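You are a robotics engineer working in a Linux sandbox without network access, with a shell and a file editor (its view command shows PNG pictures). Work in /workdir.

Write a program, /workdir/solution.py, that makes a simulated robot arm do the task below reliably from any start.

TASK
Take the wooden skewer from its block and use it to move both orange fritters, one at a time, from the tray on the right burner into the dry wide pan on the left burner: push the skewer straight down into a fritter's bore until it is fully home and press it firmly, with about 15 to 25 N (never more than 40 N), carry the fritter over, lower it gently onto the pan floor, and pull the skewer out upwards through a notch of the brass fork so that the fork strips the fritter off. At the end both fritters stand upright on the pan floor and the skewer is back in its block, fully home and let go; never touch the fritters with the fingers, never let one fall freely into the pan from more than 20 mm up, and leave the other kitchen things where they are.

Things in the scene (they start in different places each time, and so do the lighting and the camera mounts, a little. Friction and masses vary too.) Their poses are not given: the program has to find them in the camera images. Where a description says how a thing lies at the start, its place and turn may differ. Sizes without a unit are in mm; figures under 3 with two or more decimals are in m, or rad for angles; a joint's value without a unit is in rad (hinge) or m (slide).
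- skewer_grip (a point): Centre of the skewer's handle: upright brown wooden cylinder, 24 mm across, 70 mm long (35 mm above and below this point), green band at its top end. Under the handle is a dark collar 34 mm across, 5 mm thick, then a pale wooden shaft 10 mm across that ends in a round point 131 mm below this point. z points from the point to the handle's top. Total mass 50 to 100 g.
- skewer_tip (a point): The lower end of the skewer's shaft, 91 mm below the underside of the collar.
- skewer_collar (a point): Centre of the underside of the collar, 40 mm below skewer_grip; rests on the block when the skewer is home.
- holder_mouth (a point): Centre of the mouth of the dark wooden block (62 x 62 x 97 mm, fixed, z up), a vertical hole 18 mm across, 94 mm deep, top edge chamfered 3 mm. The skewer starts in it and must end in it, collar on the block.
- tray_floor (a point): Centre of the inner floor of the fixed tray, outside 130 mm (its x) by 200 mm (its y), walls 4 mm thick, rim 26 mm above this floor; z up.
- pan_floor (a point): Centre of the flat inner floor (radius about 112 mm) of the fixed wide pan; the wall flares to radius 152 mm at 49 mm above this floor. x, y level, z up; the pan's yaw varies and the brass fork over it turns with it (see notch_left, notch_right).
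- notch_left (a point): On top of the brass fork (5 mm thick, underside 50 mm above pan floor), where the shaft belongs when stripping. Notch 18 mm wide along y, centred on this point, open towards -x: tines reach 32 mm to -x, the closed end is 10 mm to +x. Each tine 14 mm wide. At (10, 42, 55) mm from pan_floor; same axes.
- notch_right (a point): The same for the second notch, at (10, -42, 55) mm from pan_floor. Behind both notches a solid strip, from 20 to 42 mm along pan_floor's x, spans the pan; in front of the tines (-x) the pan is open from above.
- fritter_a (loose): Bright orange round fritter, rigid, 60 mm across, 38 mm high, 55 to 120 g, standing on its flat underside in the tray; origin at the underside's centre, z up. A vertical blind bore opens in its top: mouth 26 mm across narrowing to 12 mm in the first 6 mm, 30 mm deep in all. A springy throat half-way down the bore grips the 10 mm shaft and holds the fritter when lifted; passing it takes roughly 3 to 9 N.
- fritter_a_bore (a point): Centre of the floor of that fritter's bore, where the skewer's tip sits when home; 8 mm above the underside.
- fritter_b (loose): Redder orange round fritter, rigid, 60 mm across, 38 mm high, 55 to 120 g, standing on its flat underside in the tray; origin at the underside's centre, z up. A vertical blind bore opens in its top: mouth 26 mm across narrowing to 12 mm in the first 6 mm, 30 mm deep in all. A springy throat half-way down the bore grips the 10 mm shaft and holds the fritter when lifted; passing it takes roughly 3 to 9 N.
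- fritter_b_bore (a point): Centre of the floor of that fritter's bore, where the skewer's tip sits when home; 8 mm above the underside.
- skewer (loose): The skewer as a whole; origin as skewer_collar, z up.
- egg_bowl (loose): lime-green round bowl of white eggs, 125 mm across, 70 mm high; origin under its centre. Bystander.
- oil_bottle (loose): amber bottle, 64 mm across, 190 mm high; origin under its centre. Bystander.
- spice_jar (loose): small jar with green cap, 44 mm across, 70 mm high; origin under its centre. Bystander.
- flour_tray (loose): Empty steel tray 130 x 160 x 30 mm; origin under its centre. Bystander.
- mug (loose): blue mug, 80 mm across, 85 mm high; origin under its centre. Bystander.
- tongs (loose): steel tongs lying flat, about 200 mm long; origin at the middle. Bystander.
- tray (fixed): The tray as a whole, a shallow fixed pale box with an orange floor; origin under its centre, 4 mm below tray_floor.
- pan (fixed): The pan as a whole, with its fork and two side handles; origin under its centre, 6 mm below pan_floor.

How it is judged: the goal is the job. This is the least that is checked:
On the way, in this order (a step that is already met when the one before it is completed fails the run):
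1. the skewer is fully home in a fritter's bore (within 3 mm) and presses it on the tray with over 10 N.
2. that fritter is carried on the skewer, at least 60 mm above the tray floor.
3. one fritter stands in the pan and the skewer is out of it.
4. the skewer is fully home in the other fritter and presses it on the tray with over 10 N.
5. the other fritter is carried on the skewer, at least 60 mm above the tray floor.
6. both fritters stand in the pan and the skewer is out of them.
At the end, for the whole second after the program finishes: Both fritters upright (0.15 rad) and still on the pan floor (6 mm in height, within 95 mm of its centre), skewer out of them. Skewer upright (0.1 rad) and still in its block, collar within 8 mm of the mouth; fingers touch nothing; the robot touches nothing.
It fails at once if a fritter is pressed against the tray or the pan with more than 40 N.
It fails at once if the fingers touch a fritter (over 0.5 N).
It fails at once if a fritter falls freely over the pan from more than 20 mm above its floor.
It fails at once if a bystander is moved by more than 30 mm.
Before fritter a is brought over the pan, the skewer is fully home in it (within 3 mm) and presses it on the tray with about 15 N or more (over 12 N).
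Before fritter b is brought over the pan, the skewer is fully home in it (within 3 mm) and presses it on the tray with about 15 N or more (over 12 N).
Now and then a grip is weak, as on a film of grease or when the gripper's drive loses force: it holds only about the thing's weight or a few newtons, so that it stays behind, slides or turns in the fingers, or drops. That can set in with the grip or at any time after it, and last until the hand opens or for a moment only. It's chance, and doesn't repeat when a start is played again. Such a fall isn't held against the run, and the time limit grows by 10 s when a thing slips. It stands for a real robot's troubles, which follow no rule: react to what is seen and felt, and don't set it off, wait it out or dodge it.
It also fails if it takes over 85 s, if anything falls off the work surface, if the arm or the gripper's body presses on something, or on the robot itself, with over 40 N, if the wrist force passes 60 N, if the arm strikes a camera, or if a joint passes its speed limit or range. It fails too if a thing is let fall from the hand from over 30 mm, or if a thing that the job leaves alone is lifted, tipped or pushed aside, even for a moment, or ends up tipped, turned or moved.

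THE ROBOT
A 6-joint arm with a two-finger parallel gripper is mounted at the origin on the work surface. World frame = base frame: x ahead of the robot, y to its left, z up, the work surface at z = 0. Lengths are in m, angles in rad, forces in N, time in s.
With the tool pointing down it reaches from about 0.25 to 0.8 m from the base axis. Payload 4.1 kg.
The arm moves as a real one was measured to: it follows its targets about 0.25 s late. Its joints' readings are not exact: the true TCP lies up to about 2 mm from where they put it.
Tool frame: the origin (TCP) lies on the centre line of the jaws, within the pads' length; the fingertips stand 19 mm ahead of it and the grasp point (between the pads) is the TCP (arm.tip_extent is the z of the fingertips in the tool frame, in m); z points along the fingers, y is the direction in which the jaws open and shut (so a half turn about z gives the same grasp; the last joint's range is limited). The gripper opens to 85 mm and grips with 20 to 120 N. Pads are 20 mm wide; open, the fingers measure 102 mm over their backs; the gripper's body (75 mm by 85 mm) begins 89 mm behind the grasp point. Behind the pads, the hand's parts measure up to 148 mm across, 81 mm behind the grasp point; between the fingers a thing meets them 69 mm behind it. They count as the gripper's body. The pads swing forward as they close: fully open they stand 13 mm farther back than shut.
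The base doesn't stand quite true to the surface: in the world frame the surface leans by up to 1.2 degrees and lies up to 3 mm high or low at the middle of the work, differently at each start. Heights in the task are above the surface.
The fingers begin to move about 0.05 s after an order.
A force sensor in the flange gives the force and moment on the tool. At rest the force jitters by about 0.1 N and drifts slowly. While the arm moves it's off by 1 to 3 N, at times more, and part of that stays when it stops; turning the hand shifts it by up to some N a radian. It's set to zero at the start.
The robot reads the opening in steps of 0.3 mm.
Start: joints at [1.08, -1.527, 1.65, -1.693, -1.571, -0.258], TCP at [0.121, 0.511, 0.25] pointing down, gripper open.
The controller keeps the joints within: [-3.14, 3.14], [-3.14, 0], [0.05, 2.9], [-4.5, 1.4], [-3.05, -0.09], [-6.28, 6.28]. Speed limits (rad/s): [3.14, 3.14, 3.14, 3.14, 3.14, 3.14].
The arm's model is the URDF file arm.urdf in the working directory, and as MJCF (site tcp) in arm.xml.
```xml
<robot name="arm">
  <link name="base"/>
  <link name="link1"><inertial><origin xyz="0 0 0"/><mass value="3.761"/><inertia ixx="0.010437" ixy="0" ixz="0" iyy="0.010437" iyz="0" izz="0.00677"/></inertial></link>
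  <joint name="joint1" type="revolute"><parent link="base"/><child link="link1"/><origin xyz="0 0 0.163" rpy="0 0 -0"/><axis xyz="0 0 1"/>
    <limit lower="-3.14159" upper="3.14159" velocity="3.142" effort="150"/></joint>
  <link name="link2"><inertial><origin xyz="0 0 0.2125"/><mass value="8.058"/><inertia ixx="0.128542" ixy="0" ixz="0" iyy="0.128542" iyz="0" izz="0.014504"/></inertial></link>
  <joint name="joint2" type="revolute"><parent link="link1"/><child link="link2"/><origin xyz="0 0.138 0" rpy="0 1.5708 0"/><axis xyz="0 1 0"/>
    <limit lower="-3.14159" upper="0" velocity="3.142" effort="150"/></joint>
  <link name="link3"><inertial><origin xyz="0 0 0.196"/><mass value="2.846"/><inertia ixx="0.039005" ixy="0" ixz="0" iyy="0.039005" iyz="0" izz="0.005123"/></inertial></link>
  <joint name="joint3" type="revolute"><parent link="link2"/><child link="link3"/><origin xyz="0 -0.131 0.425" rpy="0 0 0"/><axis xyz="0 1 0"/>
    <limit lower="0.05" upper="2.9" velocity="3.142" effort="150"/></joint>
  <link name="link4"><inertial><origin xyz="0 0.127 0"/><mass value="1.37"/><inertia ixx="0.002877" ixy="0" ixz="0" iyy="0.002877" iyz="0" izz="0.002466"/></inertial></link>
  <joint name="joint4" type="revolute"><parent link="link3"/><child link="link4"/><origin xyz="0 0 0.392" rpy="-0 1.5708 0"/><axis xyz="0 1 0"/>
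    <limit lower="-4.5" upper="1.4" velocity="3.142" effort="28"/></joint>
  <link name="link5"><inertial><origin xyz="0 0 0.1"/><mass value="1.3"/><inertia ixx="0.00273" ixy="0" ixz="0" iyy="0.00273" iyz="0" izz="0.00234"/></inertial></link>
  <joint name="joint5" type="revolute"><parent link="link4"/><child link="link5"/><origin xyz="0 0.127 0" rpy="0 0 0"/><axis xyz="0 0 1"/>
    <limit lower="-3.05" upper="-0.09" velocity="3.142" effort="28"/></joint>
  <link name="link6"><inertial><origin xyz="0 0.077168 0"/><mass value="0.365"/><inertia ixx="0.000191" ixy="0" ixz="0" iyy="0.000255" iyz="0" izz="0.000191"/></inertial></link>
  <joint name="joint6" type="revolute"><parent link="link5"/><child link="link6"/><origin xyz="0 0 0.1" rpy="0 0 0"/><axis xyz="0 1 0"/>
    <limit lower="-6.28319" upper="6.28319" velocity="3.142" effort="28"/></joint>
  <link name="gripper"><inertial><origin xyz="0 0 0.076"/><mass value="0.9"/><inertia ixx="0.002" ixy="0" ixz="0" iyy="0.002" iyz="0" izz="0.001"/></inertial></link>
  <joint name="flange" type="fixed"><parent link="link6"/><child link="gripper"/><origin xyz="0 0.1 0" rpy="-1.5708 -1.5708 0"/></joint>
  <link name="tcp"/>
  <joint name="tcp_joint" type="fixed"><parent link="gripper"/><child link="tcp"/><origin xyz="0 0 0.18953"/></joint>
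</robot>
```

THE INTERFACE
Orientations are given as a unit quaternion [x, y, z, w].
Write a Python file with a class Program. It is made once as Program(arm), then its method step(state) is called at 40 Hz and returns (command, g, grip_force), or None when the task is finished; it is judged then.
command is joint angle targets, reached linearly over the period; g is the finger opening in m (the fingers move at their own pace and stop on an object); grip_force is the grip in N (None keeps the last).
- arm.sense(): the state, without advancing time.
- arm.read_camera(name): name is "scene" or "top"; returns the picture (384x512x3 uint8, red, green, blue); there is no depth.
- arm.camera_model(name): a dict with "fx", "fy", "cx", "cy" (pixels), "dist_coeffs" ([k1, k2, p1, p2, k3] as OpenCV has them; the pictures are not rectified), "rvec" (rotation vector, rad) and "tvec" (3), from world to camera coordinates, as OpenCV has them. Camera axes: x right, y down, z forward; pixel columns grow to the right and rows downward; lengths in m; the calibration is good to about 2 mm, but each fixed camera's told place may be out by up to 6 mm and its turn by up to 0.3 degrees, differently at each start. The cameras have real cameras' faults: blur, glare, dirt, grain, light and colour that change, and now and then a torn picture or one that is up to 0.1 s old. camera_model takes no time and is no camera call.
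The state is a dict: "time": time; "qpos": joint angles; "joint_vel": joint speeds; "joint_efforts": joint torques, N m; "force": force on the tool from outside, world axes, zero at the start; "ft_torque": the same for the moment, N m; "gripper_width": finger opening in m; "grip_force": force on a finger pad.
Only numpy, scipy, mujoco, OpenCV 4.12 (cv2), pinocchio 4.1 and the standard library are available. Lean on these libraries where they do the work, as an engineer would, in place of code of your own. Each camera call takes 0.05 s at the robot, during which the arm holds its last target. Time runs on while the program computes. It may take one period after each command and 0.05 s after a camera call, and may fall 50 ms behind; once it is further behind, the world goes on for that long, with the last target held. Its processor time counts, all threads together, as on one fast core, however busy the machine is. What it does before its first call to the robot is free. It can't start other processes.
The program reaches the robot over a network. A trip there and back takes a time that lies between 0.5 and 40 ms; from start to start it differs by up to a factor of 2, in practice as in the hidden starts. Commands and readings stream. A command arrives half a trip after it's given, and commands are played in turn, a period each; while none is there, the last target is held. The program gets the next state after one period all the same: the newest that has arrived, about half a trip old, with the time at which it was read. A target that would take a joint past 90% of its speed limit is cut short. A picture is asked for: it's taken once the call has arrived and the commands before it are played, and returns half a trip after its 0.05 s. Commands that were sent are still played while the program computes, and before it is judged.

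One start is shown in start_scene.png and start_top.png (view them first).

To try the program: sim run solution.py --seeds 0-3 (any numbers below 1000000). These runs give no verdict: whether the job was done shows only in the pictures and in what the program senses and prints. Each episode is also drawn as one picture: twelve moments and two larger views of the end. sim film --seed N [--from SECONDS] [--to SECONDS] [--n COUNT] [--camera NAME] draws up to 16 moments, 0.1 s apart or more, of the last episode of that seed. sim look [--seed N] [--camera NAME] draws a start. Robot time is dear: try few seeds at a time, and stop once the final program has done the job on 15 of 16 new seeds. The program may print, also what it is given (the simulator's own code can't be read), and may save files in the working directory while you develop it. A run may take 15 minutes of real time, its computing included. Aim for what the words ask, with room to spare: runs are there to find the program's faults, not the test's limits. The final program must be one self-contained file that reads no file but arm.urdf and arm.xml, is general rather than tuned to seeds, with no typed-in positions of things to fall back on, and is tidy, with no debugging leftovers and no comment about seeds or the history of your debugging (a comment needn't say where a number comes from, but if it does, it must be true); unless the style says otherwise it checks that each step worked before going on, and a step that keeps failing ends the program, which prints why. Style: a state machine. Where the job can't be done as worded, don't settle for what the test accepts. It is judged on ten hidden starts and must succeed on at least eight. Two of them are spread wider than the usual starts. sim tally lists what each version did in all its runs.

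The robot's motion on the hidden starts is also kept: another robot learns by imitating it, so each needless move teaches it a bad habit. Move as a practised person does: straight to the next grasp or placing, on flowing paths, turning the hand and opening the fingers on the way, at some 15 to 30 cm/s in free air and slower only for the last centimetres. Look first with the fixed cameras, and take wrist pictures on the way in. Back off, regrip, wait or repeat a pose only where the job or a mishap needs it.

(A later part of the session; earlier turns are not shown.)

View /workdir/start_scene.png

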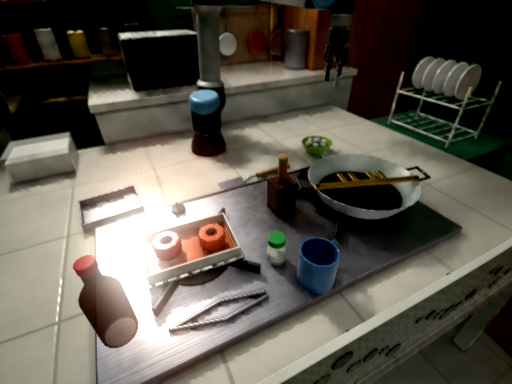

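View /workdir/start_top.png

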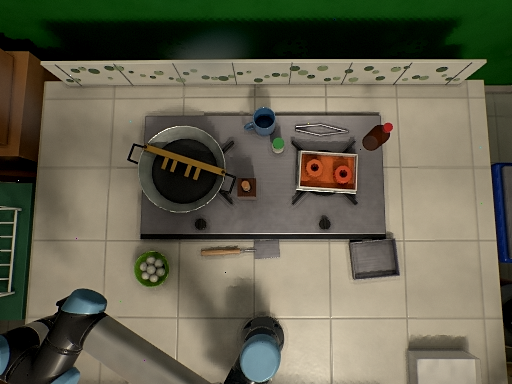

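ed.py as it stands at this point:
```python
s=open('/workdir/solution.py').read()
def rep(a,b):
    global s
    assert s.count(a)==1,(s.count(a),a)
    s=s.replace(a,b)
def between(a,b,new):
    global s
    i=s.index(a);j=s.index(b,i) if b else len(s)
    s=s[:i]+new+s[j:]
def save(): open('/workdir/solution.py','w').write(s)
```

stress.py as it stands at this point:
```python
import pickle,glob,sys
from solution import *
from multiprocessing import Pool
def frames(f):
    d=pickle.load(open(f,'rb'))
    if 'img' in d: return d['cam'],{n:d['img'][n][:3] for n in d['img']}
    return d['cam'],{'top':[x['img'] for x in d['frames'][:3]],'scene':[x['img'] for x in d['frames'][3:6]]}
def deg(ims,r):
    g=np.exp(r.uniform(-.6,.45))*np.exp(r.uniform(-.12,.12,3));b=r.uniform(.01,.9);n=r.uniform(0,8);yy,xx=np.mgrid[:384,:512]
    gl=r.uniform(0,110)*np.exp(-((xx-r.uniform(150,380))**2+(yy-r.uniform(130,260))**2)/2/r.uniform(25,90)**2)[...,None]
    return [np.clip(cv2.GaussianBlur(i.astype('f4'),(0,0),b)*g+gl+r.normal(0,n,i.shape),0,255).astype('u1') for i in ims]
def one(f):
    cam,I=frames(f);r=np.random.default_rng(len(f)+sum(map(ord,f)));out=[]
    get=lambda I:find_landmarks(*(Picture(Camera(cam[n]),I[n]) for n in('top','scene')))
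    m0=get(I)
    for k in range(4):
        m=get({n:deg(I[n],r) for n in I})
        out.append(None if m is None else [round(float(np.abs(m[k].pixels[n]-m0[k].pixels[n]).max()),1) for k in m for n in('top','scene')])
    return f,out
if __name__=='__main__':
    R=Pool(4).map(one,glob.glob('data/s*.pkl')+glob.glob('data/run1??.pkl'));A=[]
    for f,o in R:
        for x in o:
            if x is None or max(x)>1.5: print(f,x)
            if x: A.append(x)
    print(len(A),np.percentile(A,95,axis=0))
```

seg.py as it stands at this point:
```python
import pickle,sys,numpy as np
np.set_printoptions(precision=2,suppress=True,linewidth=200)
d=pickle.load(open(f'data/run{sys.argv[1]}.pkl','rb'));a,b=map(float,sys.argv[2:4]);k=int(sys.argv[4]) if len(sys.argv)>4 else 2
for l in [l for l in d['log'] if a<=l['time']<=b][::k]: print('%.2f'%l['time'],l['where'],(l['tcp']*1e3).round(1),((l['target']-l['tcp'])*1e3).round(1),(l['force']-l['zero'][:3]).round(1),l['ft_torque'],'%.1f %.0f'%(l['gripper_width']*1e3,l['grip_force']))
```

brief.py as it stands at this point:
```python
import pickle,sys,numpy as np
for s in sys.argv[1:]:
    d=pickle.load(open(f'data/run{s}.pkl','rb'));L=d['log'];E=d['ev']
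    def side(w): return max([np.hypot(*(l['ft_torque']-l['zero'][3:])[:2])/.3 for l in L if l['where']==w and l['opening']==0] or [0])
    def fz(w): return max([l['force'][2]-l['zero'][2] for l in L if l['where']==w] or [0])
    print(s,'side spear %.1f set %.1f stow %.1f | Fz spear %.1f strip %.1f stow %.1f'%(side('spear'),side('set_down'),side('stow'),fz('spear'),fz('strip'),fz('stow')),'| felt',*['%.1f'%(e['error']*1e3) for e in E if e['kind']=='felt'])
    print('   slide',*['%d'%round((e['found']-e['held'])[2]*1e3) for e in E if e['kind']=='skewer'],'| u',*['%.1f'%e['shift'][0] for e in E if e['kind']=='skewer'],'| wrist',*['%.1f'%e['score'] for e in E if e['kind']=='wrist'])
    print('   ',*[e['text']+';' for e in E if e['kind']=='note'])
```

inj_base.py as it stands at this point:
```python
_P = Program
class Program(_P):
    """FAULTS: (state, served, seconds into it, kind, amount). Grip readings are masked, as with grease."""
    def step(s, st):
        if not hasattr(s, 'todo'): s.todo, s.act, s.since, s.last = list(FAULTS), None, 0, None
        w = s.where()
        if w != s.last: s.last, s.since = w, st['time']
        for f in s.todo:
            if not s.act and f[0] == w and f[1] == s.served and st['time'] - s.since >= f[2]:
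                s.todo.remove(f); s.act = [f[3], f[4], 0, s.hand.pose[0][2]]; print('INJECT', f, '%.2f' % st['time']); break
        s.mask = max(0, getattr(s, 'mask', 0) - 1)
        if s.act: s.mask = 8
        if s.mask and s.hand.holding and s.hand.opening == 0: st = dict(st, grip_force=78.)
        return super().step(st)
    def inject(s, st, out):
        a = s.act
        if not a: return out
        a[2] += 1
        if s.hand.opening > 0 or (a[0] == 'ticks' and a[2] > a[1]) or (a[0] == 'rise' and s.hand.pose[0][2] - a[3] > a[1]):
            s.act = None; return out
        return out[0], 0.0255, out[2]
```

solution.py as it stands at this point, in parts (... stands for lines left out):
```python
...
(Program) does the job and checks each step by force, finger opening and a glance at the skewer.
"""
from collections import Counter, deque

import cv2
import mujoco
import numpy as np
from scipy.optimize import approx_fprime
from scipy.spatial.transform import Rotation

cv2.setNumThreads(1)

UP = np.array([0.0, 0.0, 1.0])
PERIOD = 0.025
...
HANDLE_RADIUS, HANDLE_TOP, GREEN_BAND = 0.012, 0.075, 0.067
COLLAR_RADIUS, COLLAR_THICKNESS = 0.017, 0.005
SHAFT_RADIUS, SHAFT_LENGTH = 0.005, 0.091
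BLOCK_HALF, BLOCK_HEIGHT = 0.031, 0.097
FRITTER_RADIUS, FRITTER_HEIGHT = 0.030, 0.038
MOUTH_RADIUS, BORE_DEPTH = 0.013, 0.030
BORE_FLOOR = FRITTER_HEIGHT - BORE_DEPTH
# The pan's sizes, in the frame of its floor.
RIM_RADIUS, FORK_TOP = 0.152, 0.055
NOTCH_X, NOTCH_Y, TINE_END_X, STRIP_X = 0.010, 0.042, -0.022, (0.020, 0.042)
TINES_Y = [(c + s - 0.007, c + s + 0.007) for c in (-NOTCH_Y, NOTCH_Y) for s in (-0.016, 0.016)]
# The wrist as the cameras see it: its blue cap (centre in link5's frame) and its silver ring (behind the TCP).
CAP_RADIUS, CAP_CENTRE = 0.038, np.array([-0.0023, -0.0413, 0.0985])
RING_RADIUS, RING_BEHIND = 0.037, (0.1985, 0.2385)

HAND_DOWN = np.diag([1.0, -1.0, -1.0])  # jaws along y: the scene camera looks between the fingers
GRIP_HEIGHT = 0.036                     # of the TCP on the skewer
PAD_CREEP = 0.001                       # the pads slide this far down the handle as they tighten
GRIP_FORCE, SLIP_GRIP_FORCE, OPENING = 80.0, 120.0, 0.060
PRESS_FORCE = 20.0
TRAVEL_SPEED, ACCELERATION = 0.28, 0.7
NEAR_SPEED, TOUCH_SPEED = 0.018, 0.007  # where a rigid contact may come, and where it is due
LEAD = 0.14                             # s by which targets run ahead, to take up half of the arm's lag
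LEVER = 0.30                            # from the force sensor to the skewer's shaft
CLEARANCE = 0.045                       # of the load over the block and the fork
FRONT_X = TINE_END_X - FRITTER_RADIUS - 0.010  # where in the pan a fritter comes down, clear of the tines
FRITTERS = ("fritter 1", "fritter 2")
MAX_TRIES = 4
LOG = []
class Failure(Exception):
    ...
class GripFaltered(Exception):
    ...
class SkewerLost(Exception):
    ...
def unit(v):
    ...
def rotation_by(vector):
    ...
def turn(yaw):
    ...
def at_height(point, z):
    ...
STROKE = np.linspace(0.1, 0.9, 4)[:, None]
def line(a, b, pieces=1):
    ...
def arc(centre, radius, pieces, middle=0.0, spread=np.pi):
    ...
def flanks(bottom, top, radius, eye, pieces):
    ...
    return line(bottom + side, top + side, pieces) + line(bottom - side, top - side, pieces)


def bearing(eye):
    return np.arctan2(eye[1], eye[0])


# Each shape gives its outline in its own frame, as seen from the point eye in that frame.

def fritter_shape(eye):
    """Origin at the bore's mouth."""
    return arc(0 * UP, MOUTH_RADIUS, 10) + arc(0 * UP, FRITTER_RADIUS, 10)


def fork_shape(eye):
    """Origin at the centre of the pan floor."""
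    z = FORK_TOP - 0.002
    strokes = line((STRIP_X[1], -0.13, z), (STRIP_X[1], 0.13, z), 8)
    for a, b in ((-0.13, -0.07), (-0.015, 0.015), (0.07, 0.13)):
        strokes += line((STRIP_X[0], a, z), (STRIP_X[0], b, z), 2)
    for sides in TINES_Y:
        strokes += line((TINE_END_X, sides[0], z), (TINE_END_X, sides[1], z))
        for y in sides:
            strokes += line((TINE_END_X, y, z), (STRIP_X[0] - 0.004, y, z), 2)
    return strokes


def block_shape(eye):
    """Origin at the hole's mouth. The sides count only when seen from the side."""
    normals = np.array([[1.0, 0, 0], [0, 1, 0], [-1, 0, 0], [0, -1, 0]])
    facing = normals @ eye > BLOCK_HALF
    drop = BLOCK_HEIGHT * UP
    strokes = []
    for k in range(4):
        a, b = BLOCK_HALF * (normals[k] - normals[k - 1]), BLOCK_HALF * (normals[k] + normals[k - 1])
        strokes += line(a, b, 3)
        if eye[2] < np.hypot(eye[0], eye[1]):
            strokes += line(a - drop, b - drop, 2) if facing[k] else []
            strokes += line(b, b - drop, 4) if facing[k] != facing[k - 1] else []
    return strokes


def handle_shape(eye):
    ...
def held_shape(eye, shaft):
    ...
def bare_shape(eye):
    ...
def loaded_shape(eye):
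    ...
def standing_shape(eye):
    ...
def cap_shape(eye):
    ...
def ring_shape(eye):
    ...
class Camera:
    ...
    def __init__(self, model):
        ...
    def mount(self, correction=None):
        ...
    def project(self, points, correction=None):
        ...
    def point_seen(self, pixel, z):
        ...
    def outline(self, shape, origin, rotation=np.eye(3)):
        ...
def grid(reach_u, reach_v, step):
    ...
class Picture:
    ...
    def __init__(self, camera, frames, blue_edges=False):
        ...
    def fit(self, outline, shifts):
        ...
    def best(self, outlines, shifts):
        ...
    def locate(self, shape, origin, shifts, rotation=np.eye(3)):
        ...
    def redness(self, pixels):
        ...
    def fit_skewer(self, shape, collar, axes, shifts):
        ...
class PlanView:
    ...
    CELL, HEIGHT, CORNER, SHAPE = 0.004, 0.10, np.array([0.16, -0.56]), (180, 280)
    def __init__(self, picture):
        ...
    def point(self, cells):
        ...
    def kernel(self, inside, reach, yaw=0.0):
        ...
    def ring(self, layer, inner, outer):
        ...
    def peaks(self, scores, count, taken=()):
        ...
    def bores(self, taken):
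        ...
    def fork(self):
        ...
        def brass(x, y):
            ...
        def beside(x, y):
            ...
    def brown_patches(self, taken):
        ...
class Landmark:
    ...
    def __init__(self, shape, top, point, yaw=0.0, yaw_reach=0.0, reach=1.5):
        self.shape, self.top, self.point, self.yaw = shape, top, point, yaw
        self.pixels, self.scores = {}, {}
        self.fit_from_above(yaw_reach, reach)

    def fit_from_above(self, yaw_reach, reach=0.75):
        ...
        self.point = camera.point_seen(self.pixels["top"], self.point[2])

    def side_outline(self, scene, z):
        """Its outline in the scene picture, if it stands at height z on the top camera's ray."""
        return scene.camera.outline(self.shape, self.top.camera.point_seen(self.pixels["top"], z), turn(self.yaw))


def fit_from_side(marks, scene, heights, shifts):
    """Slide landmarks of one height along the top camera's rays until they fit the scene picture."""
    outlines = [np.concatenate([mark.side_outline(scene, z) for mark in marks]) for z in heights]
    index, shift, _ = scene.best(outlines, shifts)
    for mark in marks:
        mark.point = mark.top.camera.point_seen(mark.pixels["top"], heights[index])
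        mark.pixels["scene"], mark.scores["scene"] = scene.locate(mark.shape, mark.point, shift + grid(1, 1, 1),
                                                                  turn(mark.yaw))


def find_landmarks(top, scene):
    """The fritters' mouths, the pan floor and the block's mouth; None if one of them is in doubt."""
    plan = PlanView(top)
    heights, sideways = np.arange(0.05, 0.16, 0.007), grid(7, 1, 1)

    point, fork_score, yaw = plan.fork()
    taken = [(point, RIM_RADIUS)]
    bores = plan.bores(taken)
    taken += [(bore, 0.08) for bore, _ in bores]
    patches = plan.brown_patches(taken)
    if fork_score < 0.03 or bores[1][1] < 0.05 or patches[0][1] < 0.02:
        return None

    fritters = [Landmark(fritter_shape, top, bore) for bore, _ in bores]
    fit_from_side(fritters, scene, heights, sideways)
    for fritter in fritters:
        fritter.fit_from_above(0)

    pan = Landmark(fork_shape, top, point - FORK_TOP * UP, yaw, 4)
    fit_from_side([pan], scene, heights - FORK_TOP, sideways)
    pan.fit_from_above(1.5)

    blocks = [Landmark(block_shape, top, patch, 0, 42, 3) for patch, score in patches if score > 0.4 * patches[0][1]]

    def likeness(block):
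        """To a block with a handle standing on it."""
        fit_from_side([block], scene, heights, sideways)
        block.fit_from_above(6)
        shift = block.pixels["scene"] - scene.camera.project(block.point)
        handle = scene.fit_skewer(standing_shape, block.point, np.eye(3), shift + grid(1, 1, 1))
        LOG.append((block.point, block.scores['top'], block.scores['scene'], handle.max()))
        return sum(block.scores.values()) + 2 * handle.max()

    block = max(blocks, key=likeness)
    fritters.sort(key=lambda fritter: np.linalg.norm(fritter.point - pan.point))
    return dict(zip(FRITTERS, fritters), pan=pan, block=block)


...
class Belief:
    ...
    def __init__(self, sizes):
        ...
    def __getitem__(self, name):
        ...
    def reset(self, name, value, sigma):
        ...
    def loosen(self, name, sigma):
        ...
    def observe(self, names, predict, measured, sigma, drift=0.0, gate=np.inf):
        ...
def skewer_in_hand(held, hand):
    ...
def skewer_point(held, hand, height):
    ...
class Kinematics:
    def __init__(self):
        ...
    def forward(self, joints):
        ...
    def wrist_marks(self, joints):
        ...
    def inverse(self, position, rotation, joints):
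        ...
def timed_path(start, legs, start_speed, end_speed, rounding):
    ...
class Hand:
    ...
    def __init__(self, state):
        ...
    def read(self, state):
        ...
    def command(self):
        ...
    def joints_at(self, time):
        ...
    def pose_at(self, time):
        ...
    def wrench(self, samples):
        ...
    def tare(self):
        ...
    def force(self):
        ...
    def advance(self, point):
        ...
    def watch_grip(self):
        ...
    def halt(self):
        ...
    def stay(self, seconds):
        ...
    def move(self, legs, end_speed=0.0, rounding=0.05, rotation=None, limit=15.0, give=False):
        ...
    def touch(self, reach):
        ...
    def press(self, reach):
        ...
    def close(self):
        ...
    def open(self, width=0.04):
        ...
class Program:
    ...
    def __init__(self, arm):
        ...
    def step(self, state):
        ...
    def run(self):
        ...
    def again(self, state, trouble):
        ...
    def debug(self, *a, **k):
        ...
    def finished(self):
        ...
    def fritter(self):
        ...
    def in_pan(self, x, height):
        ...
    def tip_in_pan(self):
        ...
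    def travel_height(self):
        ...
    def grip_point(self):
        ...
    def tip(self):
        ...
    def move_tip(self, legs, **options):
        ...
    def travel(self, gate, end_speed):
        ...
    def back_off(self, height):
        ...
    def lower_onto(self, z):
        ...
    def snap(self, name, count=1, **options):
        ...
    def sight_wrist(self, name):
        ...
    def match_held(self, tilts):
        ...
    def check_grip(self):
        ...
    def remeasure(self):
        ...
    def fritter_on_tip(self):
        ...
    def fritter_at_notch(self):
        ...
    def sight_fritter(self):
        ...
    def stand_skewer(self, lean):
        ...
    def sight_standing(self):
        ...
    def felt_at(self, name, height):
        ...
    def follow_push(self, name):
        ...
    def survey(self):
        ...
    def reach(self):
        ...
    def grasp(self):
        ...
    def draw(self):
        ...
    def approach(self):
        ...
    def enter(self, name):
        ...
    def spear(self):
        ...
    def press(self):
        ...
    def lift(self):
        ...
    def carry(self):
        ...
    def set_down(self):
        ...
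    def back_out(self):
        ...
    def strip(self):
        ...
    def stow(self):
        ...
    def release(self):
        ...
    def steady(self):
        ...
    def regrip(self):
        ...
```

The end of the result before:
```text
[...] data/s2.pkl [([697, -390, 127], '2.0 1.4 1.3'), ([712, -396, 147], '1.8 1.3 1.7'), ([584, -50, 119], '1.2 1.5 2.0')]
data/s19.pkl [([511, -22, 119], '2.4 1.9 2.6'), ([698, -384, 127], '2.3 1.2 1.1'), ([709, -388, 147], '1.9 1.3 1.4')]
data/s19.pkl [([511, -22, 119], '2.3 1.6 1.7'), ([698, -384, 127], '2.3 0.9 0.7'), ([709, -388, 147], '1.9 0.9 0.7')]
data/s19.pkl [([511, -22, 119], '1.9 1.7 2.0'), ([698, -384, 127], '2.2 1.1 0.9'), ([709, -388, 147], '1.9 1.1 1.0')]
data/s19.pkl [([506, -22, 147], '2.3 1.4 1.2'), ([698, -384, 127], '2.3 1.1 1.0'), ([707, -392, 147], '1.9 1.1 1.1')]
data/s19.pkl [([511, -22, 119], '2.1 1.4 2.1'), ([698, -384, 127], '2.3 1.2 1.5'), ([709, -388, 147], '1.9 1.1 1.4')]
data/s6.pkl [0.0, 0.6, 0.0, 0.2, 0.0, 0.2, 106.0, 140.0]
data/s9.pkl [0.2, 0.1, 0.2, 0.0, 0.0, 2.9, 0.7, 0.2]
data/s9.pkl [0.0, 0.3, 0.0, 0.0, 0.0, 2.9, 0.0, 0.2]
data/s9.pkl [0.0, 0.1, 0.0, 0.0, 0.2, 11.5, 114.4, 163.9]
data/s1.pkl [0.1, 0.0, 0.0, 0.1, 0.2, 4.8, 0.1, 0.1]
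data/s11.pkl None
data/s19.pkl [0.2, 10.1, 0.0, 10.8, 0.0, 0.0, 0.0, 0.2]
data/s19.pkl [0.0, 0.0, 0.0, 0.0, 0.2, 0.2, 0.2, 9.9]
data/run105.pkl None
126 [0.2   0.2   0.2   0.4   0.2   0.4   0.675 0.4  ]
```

```bash
cd /workdir; python - <<'E'
from ed import *
between("def fit_from_side","def find_landmarks",'''def side_outlines(marks, scene, heights):
    """For each height, the outline in the scene picture of landmarks that all stand at it."""
    return [np.concatenate([mark.side_outline(scene, z) for mark in marks]) for z in heights]


def fit_from_side(marks, scene, heights, shifts):
    """Slide landmarks of one height along the top camera's rays until they fit the scene picture."""
    index, shift, _ = scene.best(side_outlines(marks, scene, heights), shifts)
    for mark in marks:
        mark.point = mark.top.camera.point_seen(mark.pixels["top"], heights[index])
        mark.pixels["scene"], mark.scores["scene"] = scene.locate(mark.shape, mark.point, shift + grid(1, 1, 1),
                                                                  turn(mark.yaw))
        mark.fit_from_above(mark.yaw_reach / 4)


def burner_level(fritters, pan, scene):
    """The rough height of the floors of tray and pan, and the sideways misfit of the cameras in pixels."""
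    levels, shifts = np.arange(0.0, 0.12, 0.003), grid(7, 0, 1)
    tray_fit, pan_fit = ([scene.fit(outline, shifts) for outline in side_outlines(marks, scene, levels + rise)]
                         for marks, rise in ((fritters, FRITTER_HEIGHT), ([pan], 0)))
    joint = tray_fit + maximum_filter(pan_fit, size=(11, 7))
    i, j = np.unravel_index(np.argmax(joint), joint.shape)
    return levels[i], shifts[j]


''')
rep("from scipy.optimize","from scipy.ndimage import maximum_filter\nfrom scipy.optimize")
rep("self.shape, self.top, self.point, self.yaw = shape, top, point, yaw","self.shape, self.top, self.point, self.yaw, self.yaw_reach = shape, top, point, yaw, yaw_reach")
rep("    heights, sideways = np.arange(0.05, 0.16, 0.007), grid(7, 1, 1)\n\n","")
between("    fritters = [Landmark","    fritters.sort",'''    fritters = [Landmark(fritter_shape, top, bore) for bore, _ in bores]
    pan = Landmark(pan_shape, top, point - FORK_TOP * UP, yaw, 4)
    level, misfit = burner_level(fritters, pan, scene)
    heights, shifts = level + np.linspace(-0.018, 0.018, 7), misfit + grid(3, 1, 1)
    fit_from_side(fritters, scene, heights[2:5] + FRITTER_HEIGHT, shifts)
    fit_from_side([pan], scene, heights, shifts)

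    def likeness(block):
        """To a block with a handle standing on it, lower than the burners and not far from them."""
        fit_from_side([block], scene, level + BLOCK_HEIGHT - np.linspace(0.01, 0.052, 8), shifts)
        shift = block.pixels["scene"] - scene.camera.project(block.point)
        handle = scene.fit_skewer(standing_shape, block.point, np.eye(3), shift + grid(1, 1, 1))
        distance = np.linalg.norm(block.point - (pan.point + fritters[0].point) / 2)
        return sum(block.scores.values()) + 2 * handle.max() - 3 * distance

    block = max((Landmark(block_shape, top, patch, 0, 42, 3) for patch, score in patches
                 if score > 0.4 * patches[0][1]), key=likeness)
''')
rep("LOG = []\n","RIM=[1]\n")
rep('''def fork_shape(eye):
    """Origin at the centre of the pan floor."""''','''def pan_shape(eye):
    """The fork, and from the side also the rim. Origin at the centre of the floor."""''')
rep('''(STRIP_X[0] - 0.004, y, z), 2)
''','''(STRIP_X[0] - 0.004, y, z), 2)
    if from_side(eye) and RIM:
        strokes += arc(RIM_HEIGHT * UP, RIM_RADIUS, 24)
''')
rep("if eye[2] < np.hypot(eye[0], eye[1]):","if from_side(eye):")
rep("# Each shape gives",'''def from_side(eye):
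    return eye[2] < 1.5 * np.hypot(eye[0], eye[1])


# Each shape gives''')
rep("RIM_RADIUS, FORK_TOP = 0.152, 0.055","RIM_RADIUS, RIM_HEIGHT, FORK_TOP = 0.152, 0.049, 0.055")
save()
E
cat > st3.py <<'E'
from stress import *
import time
for s in range(100,112):
    f=f'data/run{s}.pkl';cam,I=frames(f);o=[]
    for rim in([],[1]):
        RIM[:]=rim;t=time.process_time();m=find_landmarks(*(Picture(Camera(cam[n]),I[n]) for n in('top','scene')));o.append(m['pan'].pixels['scene'])
    d=pickle.load(open(f,'rb'));print(s,(o[1]-o[0]).round(1),'%.2f'%(time.process_time()-t),[round(e['error']*1e3,1) for e in d['ev'] if e['kind']=='felt'])
E
python st3.py | sed 's/np.float64//g'; python stress.py
```

```text
100 [0.  0.2] 1.80 [(-1.1), (-1.0), (-0.5), (0.3), (1.0)]
101 [0. 0.] 1.87 [(-2.3), (-2.3), (-0.3), (0.6), (1.1)]
102 [-0.1 -0.4] 1.76 [(-1.2), (-0.3), (-1.3), (-0.9), (1.0)]
103 [ 0.  -0.2] 1.93 [(-0.3), (-1.9), (0.0), (-0.0), (1.0)]
104 [0.2 0. ] 1.95 [(-1.6), (-0.3), (-1.3), (-0.6), (1.1)]
105 [ 0.  -0.2] 1.86 [(-0.2), (-2.1), (0.4), (-0.0), (1.0)]
106 [-0.2 -0. ] 1.84 [(-0.4), (-2.7), (-1.0), (-1.3), (1.1)]
107 [-0.4  0. ] 1.88 [(1.3), (-0.7), (0.6), (0.4), (0.9)]
108 [-0.2 -0.4] 1.82 [(-2.3), (1.3), (-1.2), (-0.8), (1.1)]
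109 [0.2 0. ] 1.81 [(-2.4), (-1.0), (1.1), (1.3), (1.0)]
110 [ 0.4 -0.1] 1.87 [(-4.1), (-0.7), (-1.4), (-0.5), (1.1)]
111 [ 0.1 -0.3] 1.83 [(-1.3), (-0.9), (0.4), (0.6), (1.1)]
data/s5.pkl [0.0, 0.2, 0.0, 0.0, 0.2, 3.6, 0.0, 0.2]
data/s17.pkl [0.0, 0.0, 0.0, 0.4, 0.0, 2.6, 0.0, 0.0]
data/s9.pkl [0.2, 0.1, 0.2, 0.0, 0.0, 3.6, 0.7, 0.3]
data/s9.pkl [0.0, 0.3, 0.0, 0.0, 0.0, 3.4, 0.0, 0.2]
data/s9.pkl [0.0, 0.1, 0.0, 0.0, 0.2, 8.6, 0.2, 0.3]
data/s11.pkl None
data/s0.pkl [0.0, 0.2, 0.0, 0.1, 0.2, 2.2, 0.0, 0.0]
data/run105.pkl None
126 [0.2   0.3   0.2   0.4   0.2   1.1   0.2   0.375]
```

```bash
cd /workdir; sed -i 's/RIM_RADIUS, 24)/RIM_RADIUS, 12)/' solution.py; python stress.py;  sed -i 's/^RIM=\[1\]/RIM=[]/' solution.py; python stress.py
```

```text
data/s9.pkl [0.2, 0.1, 0.2, 0.0, 0.0, 3.0, 0.7, 0.3]
data/s9.pkl [0.0, 0.1, 0.0, 0.0, 0.2, 8.0, 0.2, 0.3]
data/s11.pkl None
data/run105.pkl None
126 [0.2   0.3   0.2   0.4   0.2   0.55  0.2   0.375]
data/s7.pkl [0.0, 0.0, 0.1, 0.2, 0.0, 2.1, 0.0, 0.0]
data/s9.pkl [0.0, 0.1, 0.0, 0.0, 0.2, 6.4, 0.2, 0.3]
data/s11.pkl None
data/run105.pkl None
126 [0.2   0.3   0.2   0.4   0.2   0.4   0.2   0.375]
```

```bash
cd /workdir; python - <<'E'
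from ed import *
rep("RIM=[]\n","")
rep('''    if from_side(eye) and RIM:
        strokes += arc(RIM_HEIGHT * UP, RIM_RADIUS, 12)
''','')
rep('''def pan_shape(eye):
    """The fork, and from the side also the rim. Origin at the centre of the floor."""''','''def fork_shape(eye):
    """Origin at the centre of the pan floor."""''')
rep("Landmark(pan_shape","Landmark(fork_shape")
rep("RIM_RADIUS, RIM_HEIGHT, FORK_TOP = 0.152, 0.049, 0.055","RIM_RADIUS, FORK_TOP = 0.152, 0.055")
rep("if from_side(eye):","if eye[2] < 1.5 * np.hypot(eye[0], eye[1]):")
rep('''def from_side(eye):
    return eye[2] < 1.5 * np.hypot(eye[0], eye[1])


''','')
save()
s=open('inj_base.py').read()
s=s.replace("                s.todo.remove(f); s.act","                if f[3] in s.belief.slots:\n                    s.todo.remove(f); s.belief[f[3]][:] += np.array(f[4])*1e-3; print('INJECT', f); break\n                s.todo.remove(f); s.act")
open('inj_base.py','w').write(s)
E
. ./inj.sh
inj 20 "[('approach',0,0.1,'fritter 1',[0,11,0]),('carry',0,0.1,'pan',[0,0,9]),('carry',1,0.1,'pan',[0,8,0]),('approach',2,0.1,'block',[0,11,0])]"
inj 21 "[('carry',0,0.1,'pan',[0,-8,-8]),('approach',1,1.0,'ticks',2),('strip',1,0.3,'rise',.02),('stow',2,1.6,'ticks',2)]"
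inj 22 "[('set_down',0,0.05,'ticks',25),('spear',1,1.2,'ticks',40),('carry',1,1.0,'ticks',2)]"
```

```text
seed 20: ran (48.77 s, 0.43 s of it while the program computed)
  peaks (forces smoothed over 0.04 s; joint_speed as a share of its limit): {'wrist_N': 18.95, 'joint_speed': 0.22}
    INJECT ('approach', 0, 0.1, 'fritter 1', [0, 11, 0])
    INJECT ('carry', 0, 0.1, 'pan', [0, 0, 9])
    At 18.3 s the fritter was stopped on its way under the fork.
    At 21.6 s the skewer was not firm in the fingers for stripping.
    INJECT ('carry', 1, 0.1, 'pan', [0, 8, 0])
    At 34.7 s the fritter was stopped on its way under the fork.
    At 37.2 s the skewer was not firm in the fingers for stripping.
    INJECT ('approach', 2, 0.1, 'block', [0, 11, 0])
    At 42.3 s the tip missed the block's hole.
    At 44.0 s the tip missed the block's hole.
    At 45.7 s the tip missed the block's hole.
    Stopped: the tip missed the block's hole, 4 times over.
20 side spear 4.1 set 8.6 stow 4.1 | Fz spear 12.5 strip 1.2 stow 21.4 | felt -2.6 -2.4 2.3 1.3
   slide 1 -5 -4 0 -2 -1 3 -5 -3 -3 -1 -1 -2 -2 2 0 | u 0.2 -1.2 -0.6 0.6 -0.4 -0.2 -1.0 -0.6 -0.2 -0.4 -0.6 -1.0 -0.4 -0.2 -0.2 -0.4 | wrist 1.1 2.7
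    in tray 1.58 on skewer 2.31; standing 2.78 [-1.  1.]; at notch 0.97; in tray 1.27 on skewer 2.00; standing 2.48 [1.  0.5]; at notch 0.80;
seed 21: ran (46.05 s, 0.48 s of it while the program computed)
  peaks (forces smoothed over 0.04 s; joint_speed as a share of its limit): {'wrist_N': 18.63, 'joint_speed': 0.22}
    INJECT ('carry', 0, 0.1, 'pan', [0, -8, -8])
    At 14.7 s the fritter was stopped on its way under the fork.
    At 16.0 s the fritter was stopped on its way under the fork.
    INJECT ('approach', 1, 1.0, 'ticks', 2) 20.61
    At 20.8 s the grip faltered.
    INJECT ('strip', 1, 0.3, 'rise', 0.02) 37.91
    At 38.4 s the grip faltered.
    INJECT ('stow', 2, 1.6, 'ticks', 2) 42.70
    Done: both fritters are in the pan and the skewer is in its block.
21 side spear 1.3 set 7.6 stow 1.5 | Fz spear 3.1 strip 5.6 stow 4.3 | felt -1.3 -0.6 1.7 0.7 1.0 3.2
   slide -3 -1 -2 -2 -1 -3 -2 10 -2 -3 1 -1 -1 31 0 0 | u -0.6 0.0 -0.2 -0.2 0.0 0.4 0.0 -0.4 -0.8 0.0 0.0 0.0 -0.2 0.2 0.0 -0.4 | wrist 1.3 1.9
    in tray 0.98 on skewer 1.56; at notch 0.69; standing 1.92 [0.5 0. ]; in tray 1.09 on skewer 1.77; at notch 0.70; standing 1.89 [0. 0.];
seed 22: ran (40.85 s, 0.6 s of it while the program computed)
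  peaks (forces smoothed over 0.04 s; joint_speed as a share of its limit): {'wrist_N': 20.72, 'joint_speed': 0.23}
    INJECT ('set_down', 0, 0.05, 'ticks', 25) 13.69
    At 14.4 s the grip faltered.
    At 15.0 s the fritter was stopped on its way under the fork.
    At 16.9 s the skewer was not firm in the fingers for stripping.
    INJECT ('spear', 1, 1.2, 'ticks', 40) 22.87
    INJECT ('carry', 1, 1.0, 'ticks', 2) 27.14
    At 27.5 s the grip faltered.
    At 32.0 s the skewer was not firm in the fingers for stripping.
    Done: both fritters are in the pan and the skewer is in its block.
22 side spear 1.5 set 3.6 stow 1.1 | Fz spear 3.2 strip 1.9 stow 4.5 | felt -2.0 3.4 -1.8 0.3 0.9
   slide -3 -1 -2 0 10 2 -1 1 -2 16 -2 -3 -1 | u -0.4 -0.2 -0.4 -0.2 -0.6 -0.6 -0.6 0.2 0.2 -0.6 -0.8 0.2 -0.8 | wrist 1.3 2.3
    in tray 1.07 on skewer 1.70; standing 2.73 [0.5 0. ]; at notch 0.63; in tray 1.03 on skewer 1.68; standing 2.22 [1.5 0.5]; at notch 0.59; standing 2.21 [0.5 0.5];
```

```bash
cd /workdir; python seg.py 20 17.9 22 6;  python seg.py 20 34.3 37.4 6; python seg.py 20 41.8 44.2 3
```

```text
17.92 set_down [500.6 265.8 194.9] [ 1.9  0.1 -1.5] [-0.2 -0.1 -0.4] [-0.03 -0.06  0.11] 21.9 78
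18.07 set_down [503.3 265.9 192.9] [8.8 0.2 0.2] [-1.4 -0.6 -0.7] [-0.02  0.05  0.09] 21.9 78
18.22 set_down [513.  266.2 192.7] [9.6 0.2 0.3] [-1.3  0.1 -0.4] [0.08 0.24 0.1 ] 21.9 78
18.37 back_out [523.2 266.8 192.5] [-5.6 -0.2 -0.5] [-7.3  2.8  0.5] [0.85 2.44 0.08] 21.9 79
18.52 back_out [521.7 266.5 191.8] [-12.4  -0.4  -1.7] [ 0.5 -0.1  0.2] [-0.04 -0.18  0.09] 21.9 79
18.67 back_out [510.3 266.1 189.9] [-5.7 -0.2 -0.9] [-0.3  0.3 -0.2] [-0.02  0.03  0.11] 21.9 79
18.82 back_out [504.6 266.  189. ] [-0.  -0.   0.1] [-0.3  0.1 -0.7] [-0.02 -0.02  0.12] 21.9 79
18.97 back_out [504.3 265.9 188.9] [0.3 0.  0.2] [ 0.1  0.3 -0.4] [-0.01 -0.07  0.11] 21.9 79
19.18 set_down [504.4 265.9 188.9] [-1.8 -0.  -0.3] [0.3 0.1 0.1] [-0.01 -0.14  0.11] 21.2 118
19.32 set_down [502.3 265.9 188.4] [-0.5  0.  -0.8] [ 0.2 -0.2  0.3] [-0.03 -0.07  0.11] 21.2 118
19.48 set_down [502.6 265.9 187.5] [ 9.1  0.2 -0. ] [-1.7  0.1  0.1] [-0.01  0.09  0.1 ] 21.2 118
19.62 set_down [512.5 266.2 187.4] [9.8 0.2 0.1] [-0.8 -0.6  0. ] [-0.02 -0.04  0.1 ] 21.2 118
19.77 set_down [523.6 266.4 187.4] [7.9 0.2 0.1] [-0.5 -0.7  0.3] [-0.02 -0.02  0.09] 21.2 118
19.93 set_down [532.6 266.6 187.3] [4.1 0.1 0.2] [-0.3  0.3  0.4] [-0.02 -0.04  0.09] 21.2 118
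20.07 set_down [537.9 266.7 187.3] [4.1 0.1 0.1] [-1.  -0.4  0.5] [-0.02  0.02  0.09] 21.2 118
20.23 set_down [543.  266.8 187.3] [ 5.3  0.1 -0.1] [-0.7 -0.3  0.2] [-0.03  0.07  0.1 ] 21.2 118
20.38 set_down [549.5 267.  187. ] [ 7.8  0.2 -0.6] [-1.  -0.7  0.3] [-0.    0.09  0.11] 21.2 118
20.52 set_down [558.5 267.2 186.1] [ 7.8  0.2 -0.7] [-0.3 -0.7  0.4] [-0.03  0.07  0.09] 21.2 118
20.68 set_down [567.6 267.4 185.2] [ 3.7  0.1 -0.4] [ 0.1 -0.2 -0.2] [-0.03  0.04  0.09] 21.2 118
20.82 set_down [572.  267.5 184.4] [-0.7  0.  -0.6] [0.2 0.1 0.3] [-0.01  0.03  0.1 ] 21.2 118
20.98 set_down [571.7 267.5 183.4] [-0.5 -0.  -0.7] [ 0.2 -0.1  0.4] [-0.02  0.06  0.09] 21.2 118
21.12 set_down [571.4 267.5 182.4] [-0.1  0.  -0.7] [0.5 0.1 0.3] [-0.03  0.06  0.1 ] 21.2 118
21.27 set_down [571.3 267.5 181.3] [ 0.   0.  -0.7] [0.5 0.1 0.5] [-0.03  0.06  0.1 ] 21.2 118
21.43 set_down [571.3 267.5 180.4] [ 0.   0.  -0.8] [ 0.  -0.2  2.3] [-0.09  0.11  0.09] 21.2 118
21.57 regrip [571.3 267.5 179.5] [-0.  -0.   0.1] [-0.1 -0.2  4.6] [-0.09  0.1   0.07] 21.2 118
21.73 regrip [571.3 267.5 179.1] [ 0.  -0.   0.6] [0.1 0.2 2. ] [-0.01  0.05  0.1 ] 38.2 0
21.98 grasp [571.3 267.5 179.5] [-0.1 -0.3  1. ] [-0.  -0.  -0.2] [-0.02  0.07  0.1 ] 60.1 0
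34.32 set_down [531.5 191.3 192.1] [5.3 0.1 0.1] [ 0.2 -0.4 -0.1] [-0.01 -0.14  0.12] 21.7 79
34.47 set_down [538.  191.4 192.1] [4.  0.1 0.1] [-0.2 -0.8 -0.3] [-0.01 -0.07  0.1 ] 21.7 79
34.62 set_down [542.6 191.5 191.9] [4.7 0.1 0.2] [-7.  -1.9  2.7] [-0.53  2.48  0.09] 21.7 79
34.77 back_out [547.6 191.5 191.5] [-2.1 -0.3  0.1] [-7.9 -2.8  1.1] [-0.82  2.74  0.1 ] 21.7 79
34.92 back_out [548.3 191.  191.4] [-10.6  -2.    0.6] [ 1.  -0.3  0.1] [ 0.05 -0.32  0.11] 21.7 79
35.07 back_out [538.5 188.8 191.9] [-6.7 -1.5  0.3] [ 0.3 -0.1  0.1] [-0.01 -0.06  0.11] 21.7 79
35.22 back_out [531.9 187.2 192.3] [-0.2  0.1 -0.1] [-0.3 -1.   0.3] [-0.02 -0.    0.11] 21.7 79
35.37 back_out [531.3 187.1 192.2] [0.4 0.1 0.1] [ 0.2 -0.5  0.1] [-0.02 -0.08  0.11] 21.7 79
35.57 set_down [531.5 187.2 192.1] [-1.1  0.  -0.3] [0.1 0.1 0. ] [-0.   -0.11  0.12] 20.6 118
35.72 set_down [530.2 187.2 191.5] [-2.2 -0.  -0.7] [ 0.4  0.1 -0.2] [ 0.01 -0.09  0.12] 20.6 118
35.87 set_down [527.6 187.2 190.5] [ 2.   0.  -0.8] [ 0.  -0.1  0.4] [-0.01 -0.07  0.1 ] 20.6 118
36.02 set_down [530.1 187.2 189.6] [6.3 0.2 0.1] [-1.1  0.2 -0.3] [-0.01 -0.02  0.09] 20.6 118
36.17 set_down [537.  187.4 189.4] [4.8 0.1 0.2] [-0.5 -0.  -0. ] [-0.02 -0.03  0.09] 20.6 118
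36.32 set_down [542.5 187.5 189.5] [4.5 0.1 0.1] [-0.2  0.4  0.4] [-0.02  0.01  0.12] 20.6 118
36.47 set_down [547.8 187.6 189.3] [ 6.7  0.2 -0.3] [-1.4 -0.6 -0.4] [0.   0.06 0.1 ] 20.6 118
36.62 set_down [555.6 187.8 188.9] [ 7.9  0.2 -0.6] [-1.  -0.2  0.1] [-0.03  0.05  0.09] 20.6 118
36.77 set_down [564.8 188.  188. ] [ 7.6  0.2 -0.6] [-1.1 -0.4  0.4] [-0.02  0.05  0.08] 20.6 118
36.92 set_down [573.2 188.2 187.2] [ 1.2  0.1 -0.5] [ 0.6  0.5 -0. ] [-0.02 -0.02  0.1 ] 20.6 118
37.07 set_down [575.2 188.2 186.3] [-0.7  0.  -0.7] [ 0.1 -0.1  0.2] [-0.02  0.03  0.1 ] 20.6 118
37.22 regrip [574.9 188.2 185.5] [0. 0. 0.] [-0.1 -0.1  3.5] [-0.09  0.01  0.09] 20.6 118
37.37 regrip [574.7 188.2 184.9] [ 0.2 -0.   0.6] [ 0.1 -0.   1.5] [-0.    0.05  0.1 ] 34.1 0
41.81 stow [581.7 -30.1 256.1] [ 0.   0.  11.8] [-0.3 -0.  -0.2] [ 0.   -0.07  0.1 ] 21.4 79
41.88 stow [581.8 -30.1 262.7] [-0.1  0.   8.2] [-0.  -0.4  0. ] [-0.   -0.07  0.11] 21.4 79
41.96 stow [581.9 -30.1 268.6] [-0.2  0.1  3. ] [ 0.5 -0.   0.7] [-0.01 -0.05  0.11] 21.4 79
42.03 stow [581.9 -30.1 271.8] [-0.2  0.  -0.2] [0.1 0.1 0. ] [-0.01 -0.08  0.11] 21.4 79
42.11 stow [581.8 -30.1 272.4] [-0.1  0.  -0.9] [ 0.2  0.1 -0.6] [ 0.01 -0.06  0.1 ] 21.4 79
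42.18 stow [581.7 -30.1 272.2] [-0.   0.  -0.7] [ 0.   0.  -0.5] [-0.   -0.08  0.1 ] 21.4 79
42.26 stow [581.7 -30.1 272. ] [ 0.  -0.  -0.4] [-0.2  0.  -0.6] [-0.01 -0.07  0.1 ] 21.4 79
42.38 stow [581.7 -30.1 271.7] [-0.4  0.2 -2.1] [ 0.3 -0.2 -0.5] [-0.   -0.06  0.1 ] 21.4 79
42.46 stow [581.6 -30.  271.2] [-1.   0.5 -5.3] [0.6 0.  0. ] [-0.01 -0.08  0.1 ] 21.4 79
42.53 stow [581.2 -29.8 268.9] [-1.3  0.7 -6.7] [0.5 0.3 0.1] [-0.02 -0.06  0.09] 21.4 79
42.61 stow [580.5 -29.5 265.3] [-1.3  0.7 -6.8] [0.4 0.7 0.3] [-0.02 -0.06  0.11] 21.4 79
42.68 stow [579.8 -29.1 261.3] [-0.9  0.4 -5.6] [0.  0.7 0. ] [-0.   -0.06  0.1 ] 21.4 79
42.76 stow [579.1 -28.8 257.6] [-0.3  0.1 -3.7] [ 0.3  0.4 -0.3] [-0.01 -0.05  0.12] 21.4 79
42.83 stow [578.8 -28.6 254.8] [ 0.1 -0.  -2.9] [ 0.2  0.  -0.1] [-0.01 -0.06  0.1 ] 21.4 79
42.91 stow [578.7 -28.6 252.9] [ 0.1 -0.1 -2.9] [0.5 0.1 0.2] [-0.02 -0.05  0.08] 21.4 79
42.98 stow [578.7 -28.6 251. ] [ 0.1 -0.  -2.8] [0.5 0.  0. ] [-0.01 -0.06  0.1 ] 21.4 79
43.06 stow [578.8 -28.6 249.2] [ 0.1 -0.  -2.6] [-0.1  0.   0.3] [-0.01 -0.06  0.1 ] 21.4 79
43.13 stow [578.8 -28.6 247.4] [ 0.1 -0.  -2.2] [-0.2 -0.3  0.5] [-0.02 -0.07  0.08] 21.4 79
43.21 stow [579.1 -28.7 246.5] [0.  0.  0.6] [-1.6  1.  14.5] [0.35 0.55 0.09] 21.4 81
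43.28 stow [579.3 -28.7 246.2] [-0.3  0.   3.9] [-2.7  1.5 21.1] [0.54 1.01 0.09] 21.4 82
43.36 stow [579.  -28.6 246.8] [ 0.1 -0.1  9.2] [-1.3  0.1  0.1] [0.03 0.22 0.1 ] 21.4 80
43.43 stow [578.8 -28.6 249.9] [ 0.2 -0.1 12.1] [-0.1  0.3 -0.9] [-0.01 -0.06  0.09] 21.4 79
43.51 stow [579.  -28.7 256.1] [ 0.  -0.  11.8] [0.4 0.5 0. ] [-0.01 -0.06  0.1 ] 21.4 79
43.58 stow [579.1 -28.7 262.7] [-0.1  0.   8.2] [ 0.2  0.  -0.5] [-0.01 -0.07  0.09] 21.4 79
43.66 stow [579.2 -28.7 268.6] [-0.2  0.1  3. ] [-0.8 -0.2  0.5] [-0.01 -0.06  0.1 ] 21.4 79
43.73 stow [579.2 -28.7 271.7] [-0.2  0.1 -0.2] [ 0.  -0.1  0.1] [ 0.01 -0.05  0.1 ] 21.4 79
43.81 stow [579.2 -28.7 272.4] [-0.1  0.  -0.9] [-0.1  0.2 -0.5] [-0.01 -0.08  0.09] 21.4 79
43.88 stow [579.1 -28.7 272.2] [-0.   0.  -0.7] [ 0.   0.2 -0.3] [ 0.01 -0.08  0.1 ] 21.4 79
43.96 stow [579.  -28.7 271.9] [ 0.   0.  -0.4] [-0.1  0.3 -0.6] [-0.01 -0.08  0.11] 21.4 79
44.09 stow [579.  -28.6 271.6] [-0.4  0.2 -2.1] [-0.3  0.1 -0.4] [-0.01 -0.06  0.1 ] 21.4 79
44.17 stow [579.  -28.6 271.1] [-1.   0.6 -5.3] [-0.  -0.  -0.2] [-0.01 -0.07  0.1 ] 21.4 79
```

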